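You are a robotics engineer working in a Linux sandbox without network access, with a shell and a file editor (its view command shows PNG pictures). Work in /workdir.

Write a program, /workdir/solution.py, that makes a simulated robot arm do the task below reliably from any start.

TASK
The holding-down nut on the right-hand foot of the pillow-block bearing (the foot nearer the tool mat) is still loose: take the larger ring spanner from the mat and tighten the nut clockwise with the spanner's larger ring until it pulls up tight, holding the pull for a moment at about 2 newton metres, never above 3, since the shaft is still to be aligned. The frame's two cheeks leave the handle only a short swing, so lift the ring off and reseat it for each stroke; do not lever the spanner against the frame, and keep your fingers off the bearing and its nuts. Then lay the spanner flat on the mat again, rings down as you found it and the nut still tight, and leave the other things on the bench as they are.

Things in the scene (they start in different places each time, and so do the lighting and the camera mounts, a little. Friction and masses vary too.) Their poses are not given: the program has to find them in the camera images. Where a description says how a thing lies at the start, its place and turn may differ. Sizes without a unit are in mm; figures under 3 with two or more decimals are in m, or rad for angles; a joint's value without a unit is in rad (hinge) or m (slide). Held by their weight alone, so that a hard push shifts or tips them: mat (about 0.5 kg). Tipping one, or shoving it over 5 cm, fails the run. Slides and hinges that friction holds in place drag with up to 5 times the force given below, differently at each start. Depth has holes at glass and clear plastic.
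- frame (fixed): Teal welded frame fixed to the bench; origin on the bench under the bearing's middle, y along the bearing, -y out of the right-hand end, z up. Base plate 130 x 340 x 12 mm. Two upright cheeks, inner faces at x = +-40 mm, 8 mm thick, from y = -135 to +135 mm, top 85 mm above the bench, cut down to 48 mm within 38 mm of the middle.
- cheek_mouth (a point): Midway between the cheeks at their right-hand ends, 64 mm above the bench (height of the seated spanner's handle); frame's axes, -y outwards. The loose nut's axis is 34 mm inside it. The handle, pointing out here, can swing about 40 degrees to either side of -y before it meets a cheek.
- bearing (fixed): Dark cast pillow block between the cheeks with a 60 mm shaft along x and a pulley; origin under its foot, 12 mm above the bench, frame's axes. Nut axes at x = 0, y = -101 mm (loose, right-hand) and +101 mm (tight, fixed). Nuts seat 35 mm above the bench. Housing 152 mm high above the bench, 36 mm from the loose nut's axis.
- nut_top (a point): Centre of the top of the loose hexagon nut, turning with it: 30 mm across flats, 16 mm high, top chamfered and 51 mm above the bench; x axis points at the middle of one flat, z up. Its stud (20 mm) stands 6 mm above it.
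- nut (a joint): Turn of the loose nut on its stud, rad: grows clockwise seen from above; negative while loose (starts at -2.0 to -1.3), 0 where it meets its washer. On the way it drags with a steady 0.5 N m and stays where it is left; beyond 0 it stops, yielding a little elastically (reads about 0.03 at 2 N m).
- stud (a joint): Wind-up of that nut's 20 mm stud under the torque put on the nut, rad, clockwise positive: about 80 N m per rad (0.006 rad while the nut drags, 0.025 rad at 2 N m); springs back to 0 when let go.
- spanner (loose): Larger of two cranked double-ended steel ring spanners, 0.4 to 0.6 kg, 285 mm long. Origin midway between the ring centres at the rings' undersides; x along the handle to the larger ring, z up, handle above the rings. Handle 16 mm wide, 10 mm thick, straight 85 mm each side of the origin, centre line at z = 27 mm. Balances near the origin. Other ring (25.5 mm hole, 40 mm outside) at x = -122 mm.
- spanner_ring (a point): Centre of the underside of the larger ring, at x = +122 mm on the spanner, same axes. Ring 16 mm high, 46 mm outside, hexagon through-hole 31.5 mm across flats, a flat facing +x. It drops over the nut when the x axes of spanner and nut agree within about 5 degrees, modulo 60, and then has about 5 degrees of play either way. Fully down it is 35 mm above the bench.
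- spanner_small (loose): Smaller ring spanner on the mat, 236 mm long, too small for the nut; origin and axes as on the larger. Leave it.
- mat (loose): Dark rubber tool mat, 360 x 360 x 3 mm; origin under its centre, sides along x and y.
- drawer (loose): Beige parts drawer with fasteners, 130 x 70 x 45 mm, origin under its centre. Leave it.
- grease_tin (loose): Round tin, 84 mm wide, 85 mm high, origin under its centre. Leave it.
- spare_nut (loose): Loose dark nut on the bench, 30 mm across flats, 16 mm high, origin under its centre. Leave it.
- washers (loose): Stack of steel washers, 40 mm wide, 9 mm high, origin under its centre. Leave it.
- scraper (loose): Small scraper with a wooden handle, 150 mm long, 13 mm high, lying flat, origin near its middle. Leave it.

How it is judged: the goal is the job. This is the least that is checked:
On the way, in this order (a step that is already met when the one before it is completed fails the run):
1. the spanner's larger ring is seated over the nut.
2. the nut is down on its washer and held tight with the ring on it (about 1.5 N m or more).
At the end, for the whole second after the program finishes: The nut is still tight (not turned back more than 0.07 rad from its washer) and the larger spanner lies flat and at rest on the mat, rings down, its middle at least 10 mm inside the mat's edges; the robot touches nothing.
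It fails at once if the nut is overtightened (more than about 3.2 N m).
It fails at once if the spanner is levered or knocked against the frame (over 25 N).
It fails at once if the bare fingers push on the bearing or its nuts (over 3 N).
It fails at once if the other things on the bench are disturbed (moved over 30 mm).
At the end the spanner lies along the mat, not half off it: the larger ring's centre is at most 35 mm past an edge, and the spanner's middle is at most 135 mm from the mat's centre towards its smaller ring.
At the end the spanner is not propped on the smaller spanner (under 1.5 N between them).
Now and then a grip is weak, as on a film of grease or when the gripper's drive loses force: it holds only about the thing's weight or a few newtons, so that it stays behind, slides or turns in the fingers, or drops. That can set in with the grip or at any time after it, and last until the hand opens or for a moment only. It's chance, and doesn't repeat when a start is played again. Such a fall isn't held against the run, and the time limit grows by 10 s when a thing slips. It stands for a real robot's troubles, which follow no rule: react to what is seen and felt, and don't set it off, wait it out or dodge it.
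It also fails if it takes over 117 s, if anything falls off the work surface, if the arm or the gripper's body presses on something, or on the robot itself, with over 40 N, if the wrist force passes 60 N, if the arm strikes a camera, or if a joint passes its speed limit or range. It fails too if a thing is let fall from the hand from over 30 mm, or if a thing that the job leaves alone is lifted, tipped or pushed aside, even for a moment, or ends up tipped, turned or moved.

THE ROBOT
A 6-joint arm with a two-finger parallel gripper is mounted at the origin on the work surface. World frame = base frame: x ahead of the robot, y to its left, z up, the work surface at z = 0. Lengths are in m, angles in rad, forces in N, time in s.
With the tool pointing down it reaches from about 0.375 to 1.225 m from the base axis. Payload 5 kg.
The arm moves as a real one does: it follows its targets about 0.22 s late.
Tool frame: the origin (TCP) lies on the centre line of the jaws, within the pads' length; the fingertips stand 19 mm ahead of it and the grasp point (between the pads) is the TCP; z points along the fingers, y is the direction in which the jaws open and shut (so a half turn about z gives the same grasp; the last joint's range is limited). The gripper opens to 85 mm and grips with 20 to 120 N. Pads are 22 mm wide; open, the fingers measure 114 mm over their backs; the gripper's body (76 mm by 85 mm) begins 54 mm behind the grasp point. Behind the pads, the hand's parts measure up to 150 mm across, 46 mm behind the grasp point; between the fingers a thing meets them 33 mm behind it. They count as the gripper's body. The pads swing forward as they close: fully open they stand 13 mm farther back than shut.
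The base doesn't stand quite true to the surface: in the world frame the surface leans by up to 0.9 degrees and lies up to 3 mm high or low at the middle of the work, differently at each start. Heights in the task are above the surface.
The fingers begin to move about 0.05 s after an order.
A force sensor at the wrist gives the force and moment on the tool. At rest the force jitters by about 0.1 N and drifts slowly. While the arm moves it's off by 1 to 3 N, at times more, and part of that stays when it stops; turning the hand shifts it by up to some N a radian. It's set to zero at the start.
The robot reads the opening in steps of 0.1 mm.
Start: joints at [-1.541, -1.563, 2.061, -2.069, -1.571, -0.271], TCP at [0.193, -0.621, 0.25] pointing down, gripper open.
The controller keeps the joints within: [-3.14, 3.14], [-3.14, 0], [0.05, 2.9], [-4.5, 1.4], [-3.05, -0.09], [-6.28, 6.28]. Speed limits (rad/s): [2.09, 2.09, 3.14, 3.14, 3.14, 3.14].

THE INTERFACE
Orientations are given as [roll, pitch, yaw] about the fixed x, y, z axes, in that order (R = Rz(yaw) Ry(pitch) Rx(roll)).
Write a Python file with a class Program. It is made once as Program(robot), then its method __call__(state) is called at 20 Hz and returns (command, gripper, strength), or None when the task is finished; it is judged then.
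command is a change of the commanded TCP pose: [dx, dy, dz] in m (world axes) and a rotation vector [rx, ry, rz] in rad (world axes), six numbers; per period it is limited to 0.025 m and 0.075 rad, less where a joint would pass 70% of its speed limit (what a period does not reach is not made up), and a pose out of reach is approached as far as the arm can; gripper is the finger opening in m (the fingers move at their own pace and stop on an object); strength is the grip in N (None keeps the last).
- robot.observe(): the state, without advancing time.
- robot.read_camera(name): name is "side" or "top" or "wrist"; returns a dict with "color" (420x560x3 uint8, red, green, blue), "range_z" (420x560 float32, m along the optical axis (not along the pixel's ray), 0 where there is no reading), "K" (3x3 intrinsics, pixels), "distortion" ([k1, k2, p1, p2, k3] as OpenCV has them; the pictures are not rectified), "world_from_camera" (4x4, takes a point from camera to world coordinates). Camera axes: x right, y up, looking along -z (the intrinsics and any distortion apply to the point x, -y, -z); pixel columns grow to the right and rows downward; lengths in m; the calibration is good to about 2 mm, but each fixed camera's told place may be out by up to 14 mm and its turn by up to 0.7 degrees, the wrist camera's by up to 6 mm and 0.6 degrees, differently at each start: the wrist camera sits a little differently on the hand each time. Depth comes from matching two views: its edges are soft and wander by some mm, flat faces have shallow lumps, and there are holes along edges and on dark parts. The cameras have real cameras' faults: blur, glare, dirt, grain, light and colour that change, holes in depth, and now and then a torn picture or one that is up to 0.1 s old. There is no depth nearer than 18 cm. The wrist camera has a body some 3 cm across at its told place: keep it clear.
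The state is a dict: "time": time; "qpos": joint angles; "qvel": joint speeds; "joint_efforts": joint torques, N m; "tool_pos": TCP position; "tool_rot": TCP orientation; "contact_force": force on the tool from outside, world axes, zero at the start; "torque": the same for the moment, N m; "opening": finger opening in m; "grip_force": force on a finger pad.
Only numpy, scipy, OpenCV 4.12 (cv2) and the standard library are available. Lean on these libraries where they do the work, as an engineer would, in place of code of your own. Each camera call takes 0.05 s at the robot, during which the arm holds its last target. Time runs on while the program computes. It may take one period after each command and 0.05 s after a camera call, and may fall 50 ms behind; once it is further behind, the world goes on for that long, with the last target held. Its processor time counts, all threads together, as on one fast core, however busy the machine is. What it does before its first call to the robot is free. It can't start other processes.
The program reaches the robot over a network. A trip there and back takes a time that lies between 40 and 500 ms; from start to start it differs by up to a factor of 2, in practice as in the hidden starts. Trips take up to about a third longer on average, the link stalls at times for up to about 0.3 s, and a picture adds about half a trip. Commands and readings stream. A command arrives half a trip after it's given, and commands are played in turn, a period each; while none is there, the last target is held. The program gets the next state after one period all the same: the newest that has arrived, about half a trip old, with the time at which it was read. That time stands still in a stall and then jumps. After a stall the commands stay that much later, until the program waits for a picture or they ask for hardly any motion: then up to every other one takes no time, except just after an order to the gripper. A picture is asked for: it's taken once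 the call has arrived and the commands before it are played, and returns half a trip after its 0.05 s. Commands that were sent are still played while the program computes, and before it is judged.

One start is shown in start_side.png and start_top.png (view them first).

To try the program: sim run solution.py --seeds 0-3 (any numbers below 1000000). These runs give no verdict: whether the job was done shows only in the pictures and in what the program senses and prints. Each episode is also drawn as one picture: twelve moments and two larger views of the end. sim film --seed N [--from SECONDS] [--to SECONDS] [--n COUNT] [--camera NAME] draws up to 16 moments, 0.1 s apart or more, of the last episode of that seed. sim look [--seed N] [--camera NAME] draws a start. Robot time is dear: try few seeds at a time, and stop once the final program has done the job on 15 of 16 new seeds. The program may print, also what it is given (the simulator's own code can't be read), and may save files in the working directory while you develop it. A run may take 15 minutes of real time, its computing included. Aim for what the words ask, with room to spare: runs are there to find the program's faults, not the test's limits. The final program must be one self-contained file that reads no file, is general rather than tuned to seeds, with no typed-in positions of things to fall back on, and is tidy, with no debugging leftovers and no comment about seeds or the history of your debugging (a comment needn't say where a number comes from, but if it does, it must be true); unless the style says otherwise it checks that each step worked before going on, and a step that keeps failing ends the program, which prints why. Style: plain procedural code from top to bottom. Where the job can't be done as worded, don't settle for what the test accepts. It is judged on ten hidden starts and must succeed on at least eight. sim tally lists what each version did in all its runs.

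View /workdir/start_side.png

View /workdir/start_top.png

```bash
cd /workdir; ls -la; sim --help; sim run --help; sim film --help; sim look --help; nproc; python3 -c "import cv2,scipy,numpy;print(cv2.__version__,scipy.__version__,numpy.__version__)"; python3 -c "import matplotlib"
```

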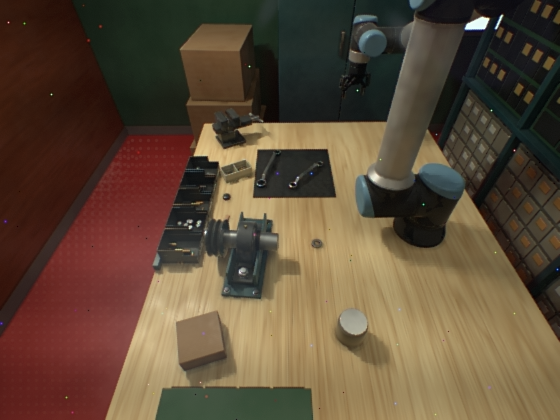

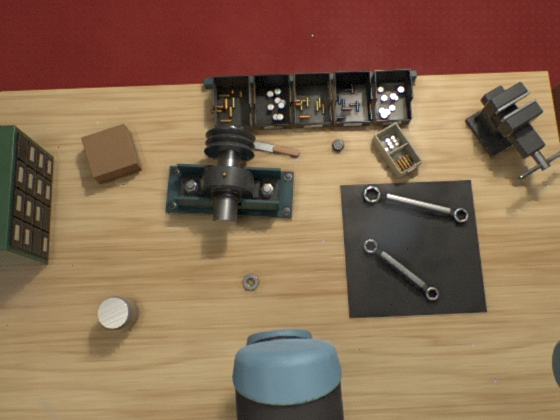

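```text
total 604
drwxr-xr-x  3 agent agent   4096 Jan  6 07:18 .
drwxr-xr-x 23 root  root    4096 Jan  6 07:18 ..
drwxr-xr-x  2 agent agent   4096 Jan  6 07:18 pics
-rw-r--r--  1 agent agent 279709 Jan  1  1970 start_side.png
-rw-r--r--  1 agent agent 322856 Jan  1  1970 start_top.png
usage: sim [-h] {run,look,film,tally} ...

positional arguments:
  {run,look,film,tally}

options:
  -h, --help            show this help message and exit
usage: sim run [-h] [--seeds SEEDS] [--film] program

positional arguments:
  program

options:
  -h, --help     show this help message and exit
  --seeds SEEDS
  --film
usage: sim film [-h] [--seed SEED] [--from START] [--to STOP] [--n N]
                [--camera CAMERA]

options:
  -h, --help       show this help message and exit
  --seed SEED
  --from START
  --to STOP
  --n N
  --camera CAMERA
usage: sim look [-h] [--seed SEED] [--camera CAMERA]

options:
  -h, --help       show this help message and exit
  --seed SEED
  --camera CAMERA
4
4.12.0 1.16.1 2.3.5
Traceback (most recent call last):
  File "<string>", line 1, in <module>
    import matplotlib
ModuleNotFoundError: No module named 'matplotlib'
```

```bash
cd /workdir; for s in 1 2 3 4 5 6; do sim look --seed $s --camera top; done; sim look --seed 1 --camera wrist; sim look --seed 1; ls -la . pics; sim tally
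```

```text
picture: /workdir/pics/look_1.png
picture: /workdir/pics/look_2.png
picture: /workdir/pics/look_3.png
picture: /workdir/pics/look_4.png
picture: /workdir/pics/look_5.png
picture: /workdir/pics/look_6.png
picture: /workdir/pics/look_7.png
picture: /workdir/pics/look_8.png
.:
total 604
drwxr-xr-x  3 agent agent   4096 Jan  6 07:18 .
drwxr-xr-x 23 root  root    4096 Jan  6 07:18 ..
drwxr-xr-x  2 agent agent   4096 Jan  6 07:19 pics
-rw-r--r--  1 agent agent 279709 Jan  1  1970 start_side.png
-rw-r--r--  1 agent agent 322856 Jan  1  1970 start_top.png

pics:
total 2596
drwxr-xr-x 2 agent agent   4096 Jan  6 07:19 .
drwxr-xr-x 3 agent agent   4096 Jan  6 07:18 ..
-rw-r--r-- 1 agent agent 307359 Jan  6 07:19 look_1.png
-rw-r--r-- 1 agent agent 384082 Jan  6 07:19 look_2.png
-rw-r--r-- 1 agent agent 333498 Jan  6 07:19 look_3.png
-rw-r--r-- 1 agent agent 319109 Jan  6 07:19 look_4.png
-rw-r--r-- 1 agent agent 308382 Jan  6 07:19 look_5.png
-rw-r--r-- 1 agent agent 395743 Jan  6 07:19 look_6.png
-rw-r--r-- 1 agent agent 301728 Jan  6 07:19 look_7.png
-rw-r--r-- 1 agent agent 283971 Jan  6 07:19 look_8.png
no runs yet
```

```bash
cd /workdir; python3 -c "
import cv2,numpy as np
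im=[cv2.imread(f'pics/look_{i}.png') for i in range(1,9)]
print([i.shape for i in im])
im=[cv2.resize(i,(560,420)) for i in im]+[np.zeros((420,560,3),np.uint8)]
cv2.imwrite('m.png',np.vstack([np.hstack(im[i*3:i*3+3]) for i in range(3)]))"
```

View /workdir/m.png

```text
[(420, 560, 3), (420, 560, 3), (420, 560, 3), (420, 560, 3), (420, 560, 3), (420, 560, 3), (420, 560, 3), (420, 560, 3)]
```

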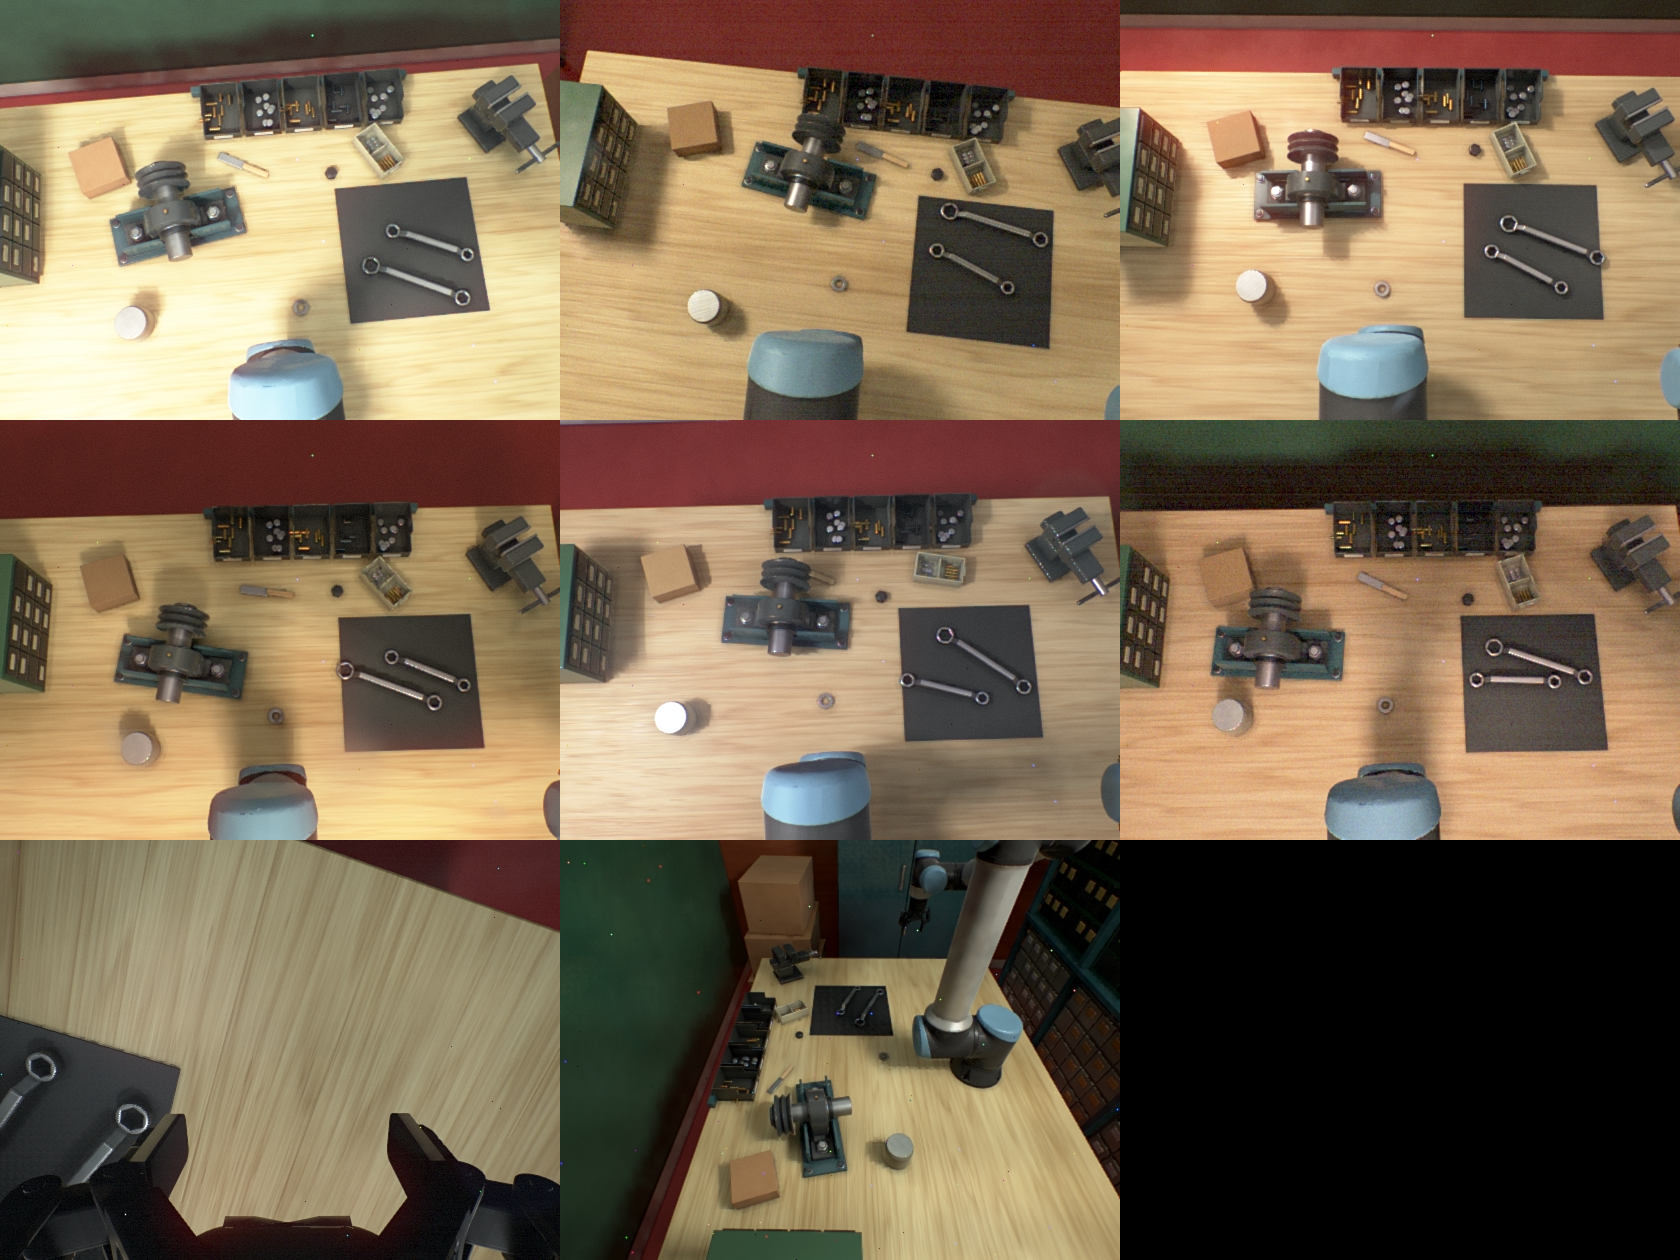

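```bash
cd /workdir; mkdir -p data; cat > grab.py <<'E'
import numpy as np, pickle, time, os
class Program:
    def __init__(s, robot): s.r=robot
    def __call__(s, st):
        d={'st':st}
        for n in ('top','side','wrist'):
            d[n]=s.r.read_camera(n); print(n, s.r.observe()['time'])
        k=len([f for f in os.listdir('data') if f.startswith('g')])
        pickle.dump(d,open('data/g%d.pkl'%int(abs(d['top']['world_from_camera'][0,3]*1e6)),'wb'))
        print(st); print(int(abs(d['top']['world_from_camera'][0,3]*1e6)))
        np.set_printoptions(precision=4,suppress=True)
        for n in ('top','wrist'): print(d[n]['K'],d[n]['distortion'],d[n]['world_from_camera'])
        return None
E
sim run grab.py --seeds 0-5; ls data
```

```text
seed 0: ran (2.38 s)
  peaks (forces smoothed over 0.04 s; joint_speed as a share of its limit): {'wrist_N': 0.02, 'joint_speed': 0.0}
  printed:
    top 0.2583
    side 0.6167
    wrist 0.975
    {'time': 0.0, 'qpos': array([-1.54101662, -1.5633091 ,  2.06123181, -2.06879361, -1.57080009,
           -0.27104344]), 'qvel': array([ 0.00083785, -0.0006872 , -0.00211523, -0.00083975, -0.00170232,
            0.00019679]), 'joint_efforts': array([-2.51281070e-01, -4.15138355e+01, -4.16548967e+01, -4.14838622e+00,
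           -4.19396806e-03,  7.05589503e-03]), 'tool_pos': array([ 0.19256942, -0.6208185 ,  0.2503313 ]), 'tool_rot': array([ 3.14156907e+00, -7.08353419e-05, -1.26997318e+00]), 'contact_force': array([0., 0., 0.]), 'torque': array([-7.63415985e-05, -1.07415068e-03,  6.49764917e-04]), 'grip_force': 0.0, 'opening': 0.085384}
    246858
    [[532.35     0.     284.8667]
     [  0.     532.35   227.    ]
     [  0.       0.       1.    ]] [-0.0055  0.      0.      0.      0.    ] [[ 0.0145  0.9759 -0.2177  0.2469]
     [-0.9999  0.013  -0.0083 -0.0314]
     [-0.0052  0.2178  0.976   1.3894]
     [ 0.      0.      0.      1.    ]]
    [[338.9313   0.     288.0312]
     [  0.     338.4675 212.6937]
     [  0.       0.       1.    ]] [-0.0568  0.0683 -0.0002  0.0008 -0.0218] [[-0.9551  0.2853  0.0806  0.2167]
     [-0.2964 -0.9186 -0.2614 -0.6861]
     [-0.0005 -0.2735  0.9619  0.3733]
     [ 0.      0.      0.      1.    ]]
seed 1: ran (2.21 s)
  peaks (forces smoothed over 0.04 s; joint_speed as a share of its limit): {'wrist_N': 0.03, 'joint_speed': 0.0}
  printed:
    top 0.2167
    side 0.5167
    wrist 0.825
    {'time': 0.0, 'qpos': array([-1.54099654, -1.56329056,  2.06120364, -2.06881384, -1.57079427,
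           -0.27098984]), 'qvel': array([-3.21151958e-04,  3.92640841e-04, -1.98176544e-03,  7.72034370e-05,
            1.91747398e-03,  1.55793215e-03]), 'joint_efforts': array([ 5.72962893e-01, -4.21902620e+01, -4.14487230e+01, -4.12763023e+00,
            4.09360223e-02,  1.64454811e-02]), 'tool_pos': array([ 0.19258412, -0.62083666,  0.25033963]), 'tool_rot': array([ 3.14156668e+00, -1.01167980e-04, -1.27000669e+00]), 'contact_force': array([0., 0., 0.]), 'torque': array([0.01245002, 0.00829953, 0.0046913 ]), 'grip_force': 0.0, 'opening': 0.085384}
    252898
    [[532.35     0.     284.8667]
     [  0.     532.35   227.    ]
     [  0.       0.       1.    ]] [-0.0055  0.      0.      0.      0.    ] [[-0.0922  0.9728 -0.2124  0.2529]
     [-0.9957 -0.091   0.0154  0.005 ]
     [-0.0044  0.2129  0.9771  1.3658]
     [ 0.      0.      0.      1.    ]]
    [[338.9313   0.     288.0312]
     [  0.     338.4675 212.6937]
     [  0.       0.       1.    ]] [-0.0568  0.0683 -0.0002  0.0008 -0.0218] [[-0.9551  0.2853  0.0806  0.2167]
     [-0.2964 -0.9186 -0.2614 -0.6861]
     [-0.0005 -0.2735  0.9619  0.3733]
     [ 0.      0.      0.      1.    ]]
seed 2: ran (2.18 s)
  peaks (forces smoothed over 0.04 s; joint_speed as a share of its limit): {'wrist_N': 0.04, 'joint_speed': 0.0}
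  printed:
    top 0.2167
    side 0.5
    wrist 0.8
    {'time': 0.0, 'qpos': array([-1.54096934, -1.56328989,  2.06121652, -2.06879544, -1.57081632,
           -0.2709738 ]), 'qvel': array([-0.00068124, -0.00093458,  0.0012225 ,  0.00032651,  0.00092656,
           -0.00124537]), 'joint_efforts': array([-4.42647971e-01, -4.14052687e+01, -4.16989106e+01, -4.15274806e+00,
           -8.69635032e-03, -1.26851738e-02]), 'tool_pos': array([ 0.19259468, -0.62081967,  0.250329  ]), 'tool_rot': array([ 3.14155399e+00, -6.44876694e-05, -1.26999554e+00]), 'contact_force': array([0., 0., 0.]), 'torque': array([-0.00019112,  0.00180872,  0.00136394]), 'grip_force': 0.0, 'opening': 0.085384}
    237163
    [[532.35     0.     284.8667]
     [  0.     532.35   227.    ]
     [  0.       0.       1.    ]] [-0.0055  0.      0.      0.      0.    ] [[ 0.1143  0.9673 -0.2262  0.2372]
     [-0.9934  0.1085 -0.0381 -0.0429]
     [-0.0123  0.2291  0.9733  1.3708]
     [ 0.      0.      0.      1.    ]]
    [[338.9313   0.     288.0312]
     [  0.     338.4675 212.6937]
     [  0.       0.       1.    ]] [-0.0568  0.0683 -0.0002  0.0008 -0.0218] [[-0.9551  0.2853  0.0806  0.2167]
     [-0.2964 -0.9186 -0.2614 -0.6861]
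     [-0.0005 -0.2735  0.9619  0.3733]
     [ 0.      0.      0.      1.    ]]
seed 3: ran (2.12 s)
  peaks (forces smoothed over 0.04 s; joint_speed as a share of its limit): {'wrist_N': 0.05, 'joint_speed': 0.0}
  printed:
    top 0.2
    side 0.475
    wrist 0.7333
    {'time': 0.0, 'qpos': array([-1.54098886, -1.56329351,  2.06119644, -2.06879781, -1.57076717,
           -0.27100063]), 'qvel': array([-1.39595236e-03,  1.01457044e-03,  8.87554696e-05,  9.34513290e-04,
           -4.87214273e-04, -9.30722581e-04]), 'joint_efforts': array([-7.50216700e-01, -4.19128684e+01, -4.15560581e+01, -4.11955096e+00,
           -2.50930216e-02, -2.48162038e-03]), 'tool_pos': array([ 0.19259621, -0.62083433,  0.25034403]), 'tool_rot': array([-3.14159094e+00, -1.02759854e-04, -1.26998823e+00]), 'contact_force': array([0., 0., 0.]), 'torque': array([-0.00980121,  0.00153514,  0.00747171]), 'grip_force': 0.0, 'opening': 0.085384}
    247916
    [[532.35     0.     284.8667]
     [  0.     532.35   227.    ]
     [  0.       0.       1.    ]] [-0.0055  0.      0.      0.      0.    ] [[ 0.015   0.98   -0.1986  0.2479]
     [-0.9999  0.0144 -0.0046 -0.0376]
     [-0.0017  0.1987  0.9801  1.397 ]
     [ 0.      0.      0.      1.    ]]
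    [[338.9313   0.     288.0312]
     [  0.     338.4675 212.6937]
     [  0.       0.       1.    ]] [-0.0568  0.0683 -0.0002  0.0008 -0.0218] [[-0.9551  0.2853  0.0806  0.2167]
     [-0.2964 -0.9186 -0.2614 -0.6861]
     [-0.0005 -0.2735  0.9619  0.3733]
     [ 0.      0.      0.      1.    ]]
seed 4: ran (2.66 s)
  peaks (forces smoothed over 0.04 s; joint_speed as a share of its limit): {'wrist_N': 0.03, 'joint_speed': 0.0}
  printed:
    top 0.3167
    side 0.775
    wrist 1.225
    {'time': 0.0, 'qpos': array([-1.54099169, -1.56328973,  2.061211  , -2.06878187, -1.57079012,
           -0.27100196]), 'qvel': array([-0.00033663,  0.00043117, -0.00113629, -0.00060251, -0.00128146,
            0.00024242]), 'joint_efforts': array([ 4.78852323e-01, -4.23656679e+01, -4.14202923e+01, -4.11977566e+00,
           -1.99368872e-04, -9.63654894e-03]), 'tool_pos': array([ 0.19258788, -0.62082309,  0.2503307 ]), 'tool_rot': array([ 3.14158143e+00, -6.35879118e-05, -1.26998972e+00]), 'contact_force': array([0., 0., 0.]), 'torque': array([ 0.00173866, -0.00325187,  0.01521715]), 'grip_force': 0.0, 'opening': 0.085384}
    266497
    [[532.35     0.     284.8667]
     [  0.     532.35   227.    ]
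     [  0.       0.       1.    ]] [-0.0055  0.      0.      0.      0.    ] [[-0.0346  0.977  -0.2102  0.2665]
     [-0.9994 -0.0348  0.0027 -0.0228]
     [-0.0047  0.2102  0.9776  1.388 ]
     [ 0.      0.      0.      1.    ]]
    [[338.9313   0.     288.0312]
     [  0.     338.4675 212.6937]
     [  0.       0.       1.    ]] [-0.0568  0.0683 -0.0002  0.0008 -0.0218] [[-0.9551  0.2853  0.0806  0.2167]
     [-0.2964 -0.9186 -0.2614 -0.6861]
     [-0.0005 -0.2735  0.9619  0.3733]
     [ 0.      0.      0.      1.    ]]
seed 5: ran (2.46 s)
  peaks (forces smoothed over 0.04 s; joint_speed as a share of its limit): {'wrist_N': 0.03, 'joint_speed': 0.0}
  printed:
    top 0.275
    side 0.6583
    wrist 1.05
    {'time': 0.0, 'qpos': array([-1.54098739, -1.56331116,  2.0612056 , -2.06882838, -1.57078629,
           -0.27102731]), 'qvel': array([ 0.00047905,  0.00221052, -0.00061432, -0.00200972,  0.00120969,
           -0.00040142]), 'joint_efforts': array([-4.11047268e-01, -4.12568181e+01, -4.17772721e+01, -4.14270121e+00,
           -2.33109169e-02,  8.31717872e-03]), 'tool_pos': array([ 0.192592  , -0.62083628,  0.25035306]), 'tool_rot': array([ 3.14156548e+00, -1.35269125e-04, -1.26996008e+00]), 'contact_force': array([0., 0., 0.]), 'torque': array([-0.01464485, -0.00515075, -0.00124941]), 'grip_force': 0.0, 'opening': 0.085384}
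    244340
    [[532.35     0.     284.8667]
     [  0.     532.35   227.    ]
     [  0.       0.       1.    ]] [-0.0055  0.      0.      0.      0.    ] [[-0.0364  0.9765 -0.2124  0.2443]
     [-0.9992 -0.0384 -0.0053 -0.0376]
     [-0.0133  0.212   0.9772  1.3916]
     [ 0.      0.      0.      1.    ]]
    [[338.9313   0.     288.0312]
     [  0.     338.4675 212.6937]
     [  0.       0.       1.    ]] [-0.0568  0.0683 -0.0002  0.0008 -0.0218] [[-0.9551  0.2853  0.0806  0.2167]
     [-0.2964 -0.9186 -0.2614 -0.6861]
     [-0.0005 -0.2735  0.9619  0.3733]
     [ 0.      0.      0.      1.    ]]
6 run
g237163.pkl
g244340.pkl
g246858.pkl
g247916.pkl
g252898.pkl
g266497.pkl
```

```bash
cd /workdir; cat > v1.py <<'E'
import pickle,glob,cv2,numpy as np
def cloud(c):
    K=c['K'];u,v=np.meshgrid(np.arange(560.),np.arange(420.))
    n=cv2.undistortPoints(np.stack([u,v],-1).reshape(-1,1,2),K,np.array(c['distortion'])).reshape(420,560,2)
    z=c['range_z'];P=np.stack([n[...,0]*z,-n[...,1]*z,-z],-1);T=c['world_from_camera']
    return P@T[:3,:3].T+T[:3,3]
out=[]
for f in sorted(glob.glob('data/g*.pkl'))[:3]:
    d=pickle.load(open(f,'rb'));c=d['top'];P=cloud(c)
    h=cv2.applyColorMap(np.clip((P[...,2]+.02)/.13*255,0,255).astype(np.uint8),cv2.COLORMAP_TURBO);h[c['range_z']==0]=0
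    c2=d['wrist'];P2=cloud(c2)
    h2=cv2.applyColorMap(np.clip((P2[...,2]+.02)/.13*255,0,255).astype(np.uint8),cv2.COLORMAP_TURBO);h2[c2['range_z']==0]=0
    out.append(np.hstack([c['color'][...,::-1],h,h2]))
    print(d['side']['world_from_camera'][:3,3],P[250,410],P[190,230])
cv2.imwrite('m.png',np.vstack(out))
E
python3 v1.py
```

View /workdir/m.png

```text
[0.49990564 0.7620715  0.93254001] [ 0.5300786  -0.32034381  0.00383487] [0.60690598 0.15143337 0.11578289]
[0.50095794 0.74251988 0.94726906] [ 0.47379597 -0.3613246  -0.01344236] [0.616477   0.10083992 0.13218288]
[0.49868639 0.75157578 0.92790162] [ 0.49870347 -0.3513904   0.00095012] [0.65274149 0.12896699 0.01734319]
```

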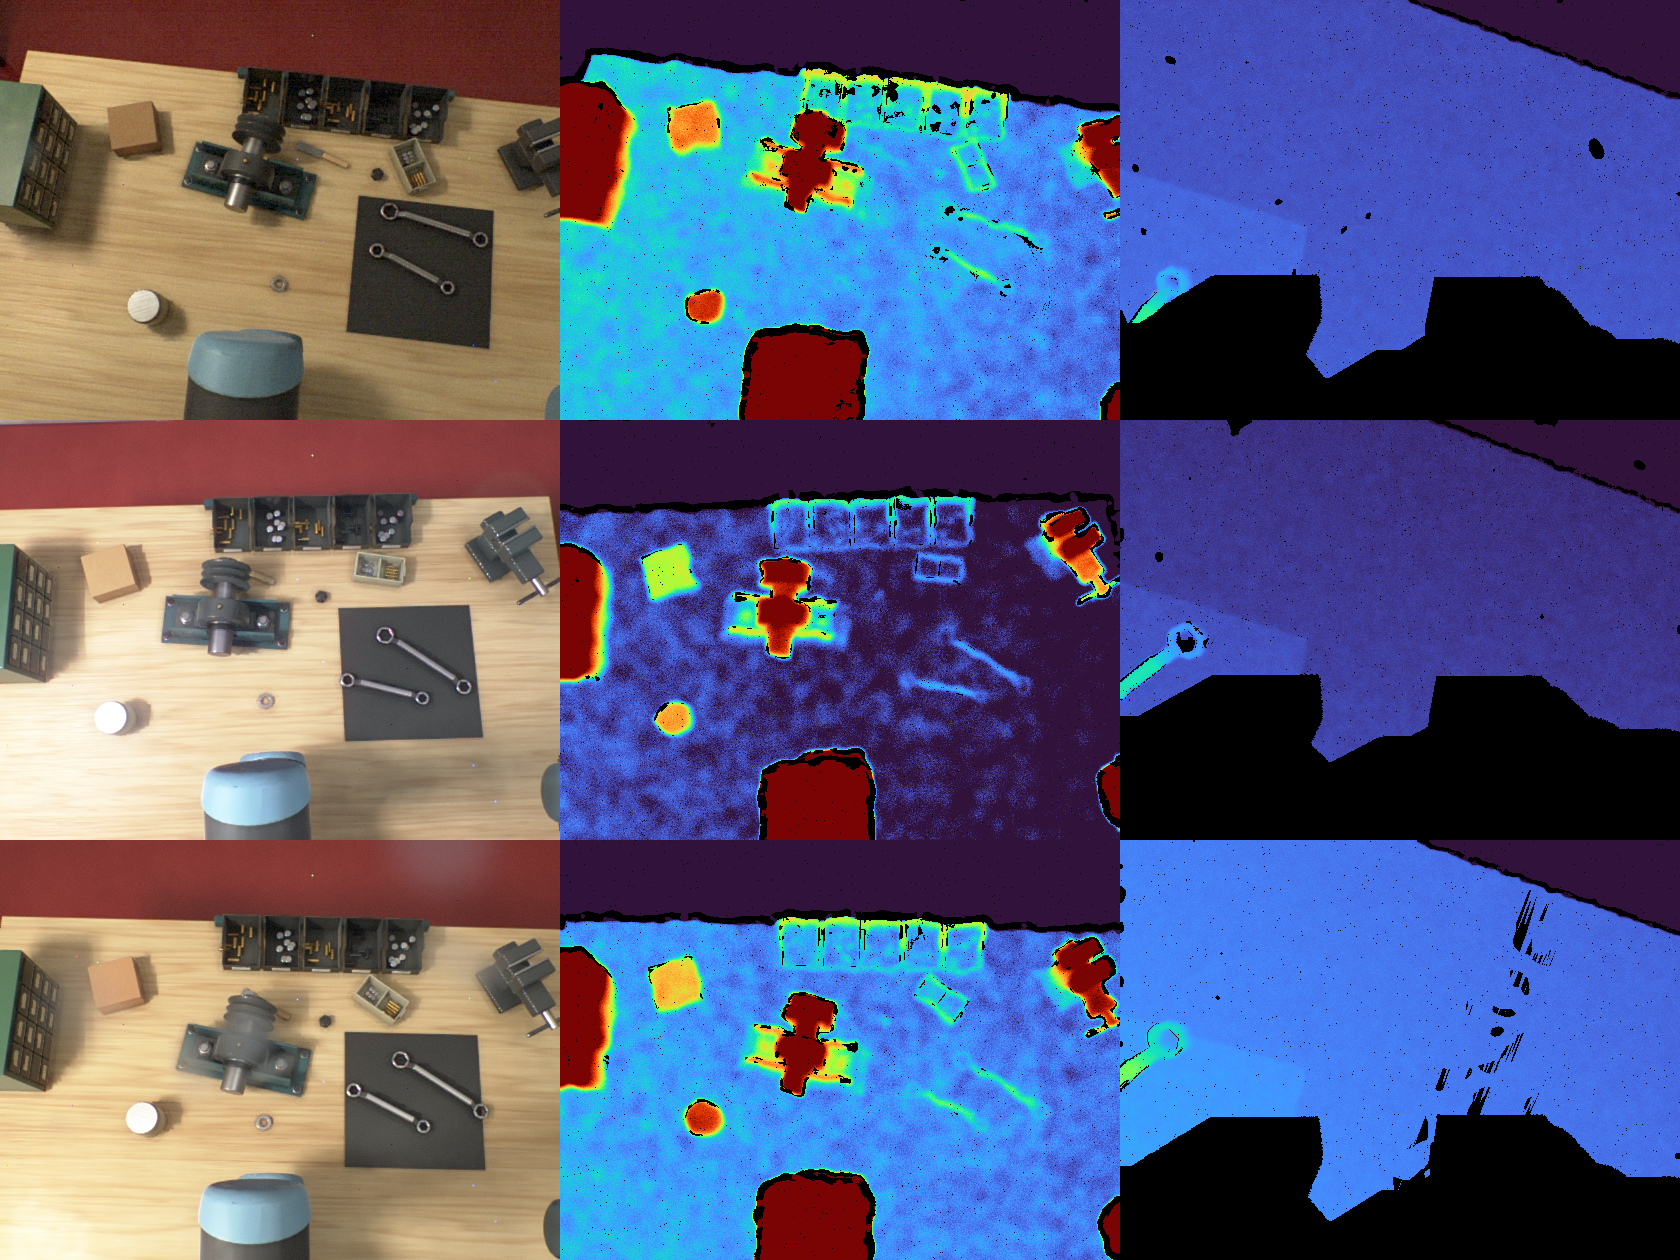

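```bash
cd /workdir; cat > per.py <<'E'
import math
import cv2
import numpy as np
from scipy import ndimage, optimize
from scipy.spatial.transform import Rotation

def rot_z(a):
    c, s = math.cos(a), math.sin(a)
    return np.array([[c, -s, 0], [s, c, 0], [0, 0, 1.0]])

def project(pic, points):
    T = pic["world_from_camera"]
    local = (np.reshape(points, (-1, 3)) - T[:3, 3]) @ T[:3, :3]
    x, y = local[:, 0] / -local[:, 2], local[:, 1] / local[:, 2]
    k1, k2, p1, p2, k3 = pic["distortion"]
    r2 = np.minimum(x * x + y * y, 1.5)
    gain = 1 + r2 * (k1 + r2 * (k2 + r2 * k3))
    xd = x * gain + 2 * p1 * x * y + p2 * (r2 + 2 * x * x)
    yd = y * gain + p1 * (r2 + 2 * y * y) + 2 * p2 * x * y
    K = pic["K"]
    return np.stack([K[0, 0] * xd + K[0, 2], K[1, 1] * yd + K[1, 2]], -1).reshape(np.shape(points)[:-1] + (2,))

def cloud(pic, step=1):
    depth = pic["range_z"][::step, ::step]
    v, u = np.nonzero(depth > 0)
    pixels = np.stack([u, v], -1).astype(np.float32) * step
    xy = cv2.undistortPoints(pixels[:, None], pic["K"], np.array(pic["distortion"]))[:, 0]
    z = depth[v, u]
    T = pic["world_from_camera"]
    return np.stack([xy[:, 0] * z, -xy[:, 1] * z, -z], -1) @ T[:3, :3].T + T[:3, 3], pic["color"][v * step, u * step]

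def fit_plane(points, bands):
    A = np.c_[points[:, :2], np.ones(len(points))]
    plane = np.array([0, 0, np.median(points[:, 2])])
    for band in bands:
        near = np.abs(A @ plane - points[:, 2]) < band
        plane = np.linalg.lstsq(A[near], points[near, 2], rcond=None)[0]
    return plane

def level(plane, p):
    p=np.asarray(p)
    return plane[0] * p[..., 0] + plane[1] * p[..., 1] + plane[2]

def raster(points, values, centre, half, cell):
    n = 2 * int(half / cell) + 1
    ij = np.round((points[:, :2] - centre[:2]) / cell).astype(int) + n // 2
    ok = ((ij >= 0) & (ij < n)).all(1)
    flat = ij[ok, 1] * n + ij[ok, 0]
    count = np.bincount(flat, minlength=n * n)
    mean = np.bincount(flat, values[ok], n * n) / np.maximum(count, 1)
    return mean.reshape(n, n).astype(np.float32), (count > 0).reshape(n, n).astype(np.float32)

def match(image, seen, template, reach, cell, angles):
    """template(x,y)->(value, weight). least mean squared difference"""
    n = int(reach / cell)
    gx, gy = np.meshgrid(*[np.arange(-n, n + 1) * cell] * 2)
    best = (np.inf,)
    corr = lambda a, b: cv2.filter2D(a, -1, b.astype(np.float32), borderType=cv2.BORDER_CONSTANT)
    for a in angles:
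        c, s = math.cos(a), math.sin(a)
        value, weight = template(c * gx + s * gy, -s * gx + c * gy)
        gain = corr(image * seen, weight * (2*value-1)) 
        gain = (corr(seen*(2*image-1), weight*(2*value-1)))/weight.sum()
        _, top, _, (i, j) = cv2.minMaxLoc(gain)
        if -top < best[0]:
            best = (-top, (np.array([i, j]) - len(image) // 2) * cell, a)
    return best
E
cat > v2.py <<'E'
from per import *
import pickle,glob,time
out=[]
for f in sorted(glob.glob('data/g*.pkl')):
    d=pickle.load(open(f,'rb'));c=d['top'];P,C=cloud(c)
    near=np.abs(P[:,2])<.04
    pl=fit_plane(P[near][::9],(.03,.015,.008));h=P[:,2]-level(pl,P)
    ce=np.median(P[near],0);print(pl,ce)
    H,S=raster(P,h,ce,.7,.005)
    a=cv2.applyColorMap(np.clip((H+.02)/.19*255,0,255).astype(np.uint8),cv2.COLORMAP_TURBO);a[S==0]=0
    b=np.dstack([raster(P,C[:,k],ce,.7,.005)[0] for k in (2,1,0)]).astype(np.uint8)
    out.append(np.vstack([a,b]))
cv2.imwrite('m.png',np.hstack(out))
E
python3 v2.py
```

View /workdir/m.png

```text
[0.0060478  0.0128796  0.00506998] [ 0.46701162 -0.04436374  0.00889851]
[ 0.00138673  0.01174606 -0.01643751] [ 0.47056091 -0.0908404  -0.01522222]
[-0.00345893  0.00769761  0.00592076] [ 0.47040891 -0.07977243  0.00464656]
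[ 0.01314142 -0.00523636  0.00221135] [ 0.45389803 -0.09274717  0.00855684]
[-0.0122119   0.00814729  0.0007372 ] [ 0.46514975 -0.07990889 -0.00460512]
[-0.01116073 -0.00154164 -0.01008603] [ 0.47599982 -0.07275601 -0.01440653]
```

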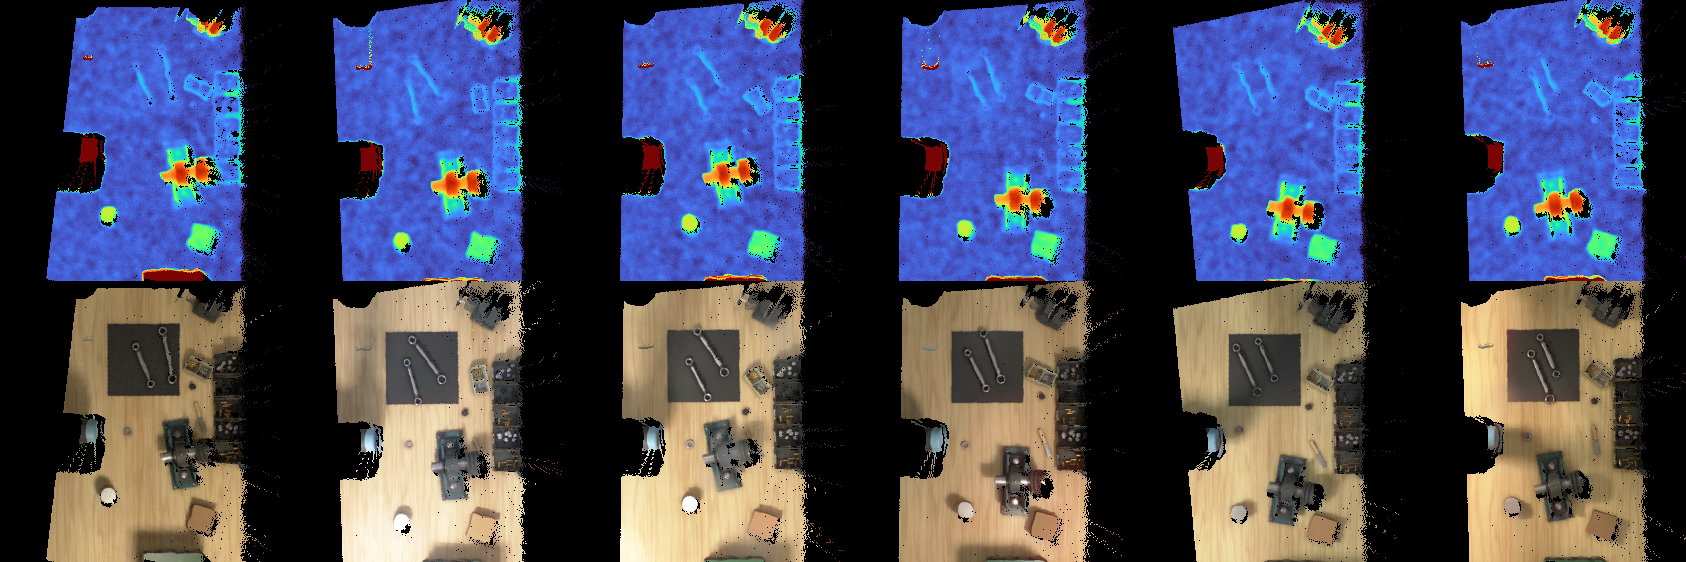

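```bash
cd /workdir; python3 - <<'E'
s=open('per.py').read()
s=s[:s.index('def match(')]
s+='''
def match(image, template, reach, cell, angles):
    """Best placing of template(x, y) on an image: (score, offset from its middle, angle)."""
    n = int(reach / cell)
    gx, gy = np.meshgrid(*[np.arange(-n, n + 1) * cell] * 2)
    best = (-np.inf,)
    for a in angles:
        c, s = math.cos(a), math.sin(a)
        kernel = template(c * gx + s * gy, c * gy - s * gx).astype(np.float32)
        scores = cv2.filter2D(image, -1, kernel / np.abs(kernel).sum(), borderType=cv2.BORDER_CONSTANT)
        _, score, _, at = cv2.minMaxLoc(scores)
        if score > best[0]:
            best = (score, (np.array(at) - len(image) // 2) * cell, a)
    return best

def mat_template(x, y):
    d = np.maximum(abs(x), abs(y))
    return (d < 0.18) * 1.0 - 2.0 * ((d > 0.18) & (d < 0.205))

def frame_template(x, y):
    body = (abs(x) < 0.048) & (abs(y) < 0.135)
    around = (abs(x) < 0.085) & (abs(y) < 0.19) & (abs(y) > 0.07) & ~body
    return body * 1.0 - around

def overview(pic):
    points, colours = cloud(pic)
    low = points[np.abs(points[:, 2]) < 0.04][::9]
    height = points[:, 2] - level(fit_plane(low, (0.03, 0.015, 0.008)), points)
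    centre = np.median(low, 0)[:2]
    flat = np.abs(height) < 0.015
    red = colours[flat, 0].astype(float)
    dark, seen = raster(points[flat], np.where(red < 0.6 * np.median(red), 1.0, -1.0), centre, 0.7, 0.008)
    s1, mat, mat_yaw = match(dark, mat_template, 0.29, 0.008, np.radians(np.arange(-45, 45, 3)))
    kept = (height > -0.03) & (height < 0.18)
    tall, seen = raster(points[kept], np.clip((height[kept] - 0.025) / 0.015, -1, 1), centre, 0.7, 0.008)
    s2, frame, yaw = match(tall, frame_template, 0.21, 0.008, np.radians(np.arange(-90, 90, 4)))
    if rot_z(yaw)[:2, 1] @ (mat - frame) > 0:
        yaw += math.pi
    return (s1, centre + mat, mat_yaw), (s2, centre + frame, yaw)
'''
open('per.py','w').write(s)
E
cat > v3.py <<'E'
from per import *
import pickle,glob,time
for f in sorted(glob.glob('data/g*.pkl')):
    d=pickle.load(open(f,'rb'));t=time.process_time();print(overview(d['top']),time.process_time()-t)
E
python3 v3.py
cat > ex1_tail.py <<'E'
import pickle
from types import SimpleNamespace
DT=0.05
def down(yaw): return rot_z(yaw)@np.diag([1.,-1,-1])
def step(a,p=None,R=None):
    p=a.p if p is None else p; R=a.R if R is None else R
    cmd=np.r_[p-a.p,Rotation.from_matrix(R@a.R.T).as_rotvec()]
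    a.p,a.R=p,R
    a.s=yield cmd,a.open,a.grip
    a.log.append((a.s,a.p,a.R))
def move(a,p,yaw,v=.35,w=1.2,tilt=0):
    p=np.array(p);p0,y0,t0=a.p,a.yaw,a.tilt
    T=max(np.linalg.norm(p-p0)/v*1.5,abs(yaw-y0)/w*1.5,abs(tilt-t0)/w*1.5,.3);n=int(T/DT)+1
    for i in range(1,n+1):
        u=i/n;u=u*u*(3-2*u);a.yaw=y0+(yaw-y0)*u;a.tilt=t0+(tilt-t0)*u
        yield from step(a,p0+(p-p0)*u,down(a.yaw)@Rotation.from_rotvec([0,a.tilt,0]).as_matrix())
def wait(a,t):
    for i in range(int(t/DT)): yield from step(a)
def snap(a,name):
    yield from wait(a,.5)
    c=a.r.read_camera('wrist');c['st']=a.r.observe();a.pics.append((name,c))
def job(a):
    top=a.r.read_camera('top');a.pics.append(('top',top))
    (s1,mat,my),(s2,fr,fy)=overview(top)
    print(mat,fr,fy)
    nut=fr+rot_z(fy)[:2,1]*-.101
    yaw=fy+math.pi/2
    yield from move(a,[*(mat-[0,.02]),.27],math.pi/2)
    yield from snap(a,'mat')
    yield from move(a,[*(nut-.06*rot_z(yaw)[:2,0]),.2],yaw)
    yield from snap(a,'frame')
    a.open=.02
    for d,z in((-.55,.13),(0,.092),(.55,.13)):
        yield from move(a,[*(nut-.085*rot_z(yaw+d)[:2,0]),z],yaw+d)
        yield from snap(a,'nut')
    pickle.dump(dict(pics=a.pics,log=a.log),open('data/e%d.pkl'%int(abs(top['world_from_camera'][0,3]*1e6)),'wb'))
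class Program:
    def __init__(s,r): s.r=r;s.g=None
    def __call__(s,st):
        try:
            if s.g is None:
                s.g=job(SimpleNamespace(r=s.r,s=st,p=st['tool_pos'].copy(),R=Rotation.from_euler('xyz',st['tool_rot']).as_matrix(),yaw=st['tool_rot'][2],tilt=0,open=.085,grip=100,log=[],pics=[]))
                return next(s.g)
            return s.g.send(st)
        except StopIteration: return None
E
cat per.py ex1_tail.py > ex1.py
```

```text
((0.9119088053703308, array([ 0.48284369, -0.35653989]), np.float64(0.0)), (0.7327054738998413, array([0.66684369, 0.12346011]), np.float64(-0.10471975511965978))) 0.656153529
((0.8975666761398315, array([ 0.47051076, -0.35541058]), np.float64(0.0)), (0.7511632442474365, array([0.66251076, 0.12458942]), np.float64(4.433136300065597))) 0.6237792209999999
((0.8770151138305664, array([ 0.47828192, -0.36035152]), np.float64(0.0)), (0.7731313109397888, array([0.58228192, 0.09564848]), np.float64(-0.17453292519943295))) 0.6123896799999997
((0.8942298889160156, array([ 0.46975342, -0.3644414 ]), np.float64(0.0)), (0.7977263331413269, array([0.61375342, 0.2035586 ]), np.float64(0.03490658503988659))) 0.6214587910000002
((0.9401428699493408, array([ 0.46512538, -0.335502  ]), np.float64(0.0)), (0.7389692068099976, array([0.57712538, 0.272498  ]), np.float64(0.17453292519943295))) 0.591373108
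((0.8879770040512085, array([ 0.46808862, -0.35352715]), np.float64(0.0)), (0.7631508708000183, array([0.54808862, 0.24647285]), np.float64(1.2915436464758039))) 0.5726784040000004
```

```bash
cd /workdir; python3 - <<'E'
s=open('per.py').read()
s=s.replace('''    body = (abs(x) < 0.048) & (abs(y) < 0.135)
    around = (abs(x) < 0.085) & (abs(y) < 0.19) & (abs(y) > 0.07) & ~body
    return body * 1.0 - around
''','''    body = (abs(x) < 0.048) & (abs(y) < 0.135)
    feet = body & (abs(y) > 0.065)
    housing = body & (abs(y) < 0.04)
    around = (abs(x) < 0.085) & (abs(y) < 0.18) & (abs(y) > 0.07) & ~body
    return 2.0 * feet - housing - around
''')
s=s.replace("np.clip((height[kept] - 0.025) / 0.015, -1, 1)","np.where(abs(height[kept] - 0.063) < 0.035, 1.0, -1.0)")
open('per.py','w').write(s)
E
python3 v3.py; cat per.py ex1_tail.py > ex1.py
```

```text
((0.9119088053703308, array([ 0.48284369, -0.35653989]), np.float64(0.0)), (0.7507869601249695, array([0.66684369, 0.12346011]), np.float64(-0.10471975511965978))) 0.609085699
((0.8975666761398315, array([ 0.47051076, -0.35541058]), np.float64(0.0)), (0.7410786151885986, array([0.62251076, 0.13258942]), np.float64(-0.03490658503988659))) 0.6177177180000002
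((0.8770151138305664, array([ 0.47828192, -0.36035152]), np.float64(0.0)), (0.7564504146575928, array([0.58228192, 0.09564848]), np.float64(-0.17453292519943295))) 0.58411385
((0.8942298889160156, array([ 0.46975342, -0.3644414 ]), np.float64(0.0)), (0.7834420204162598, array([0.61375342, 0.2035586 ]), np.float64(0.03490658503988659))) 0.576434822
((0.9401428699493408, array([ 0.46512538, -0.335502  ]), np.float64(0.0)), (0.702730655670166, array([0.57712538, 0.264498  ]), np.float64(0.17453292519943295))) 0.5334107659999998
((0.8879770040512085, array([ 0.46808862, -0.35352715]), np.float64(0.0)), (0.7712873816490173, array([0.53208862, 0.25447285]), np.float64(-0.10471975511965978))) 0.6021562999999999
```

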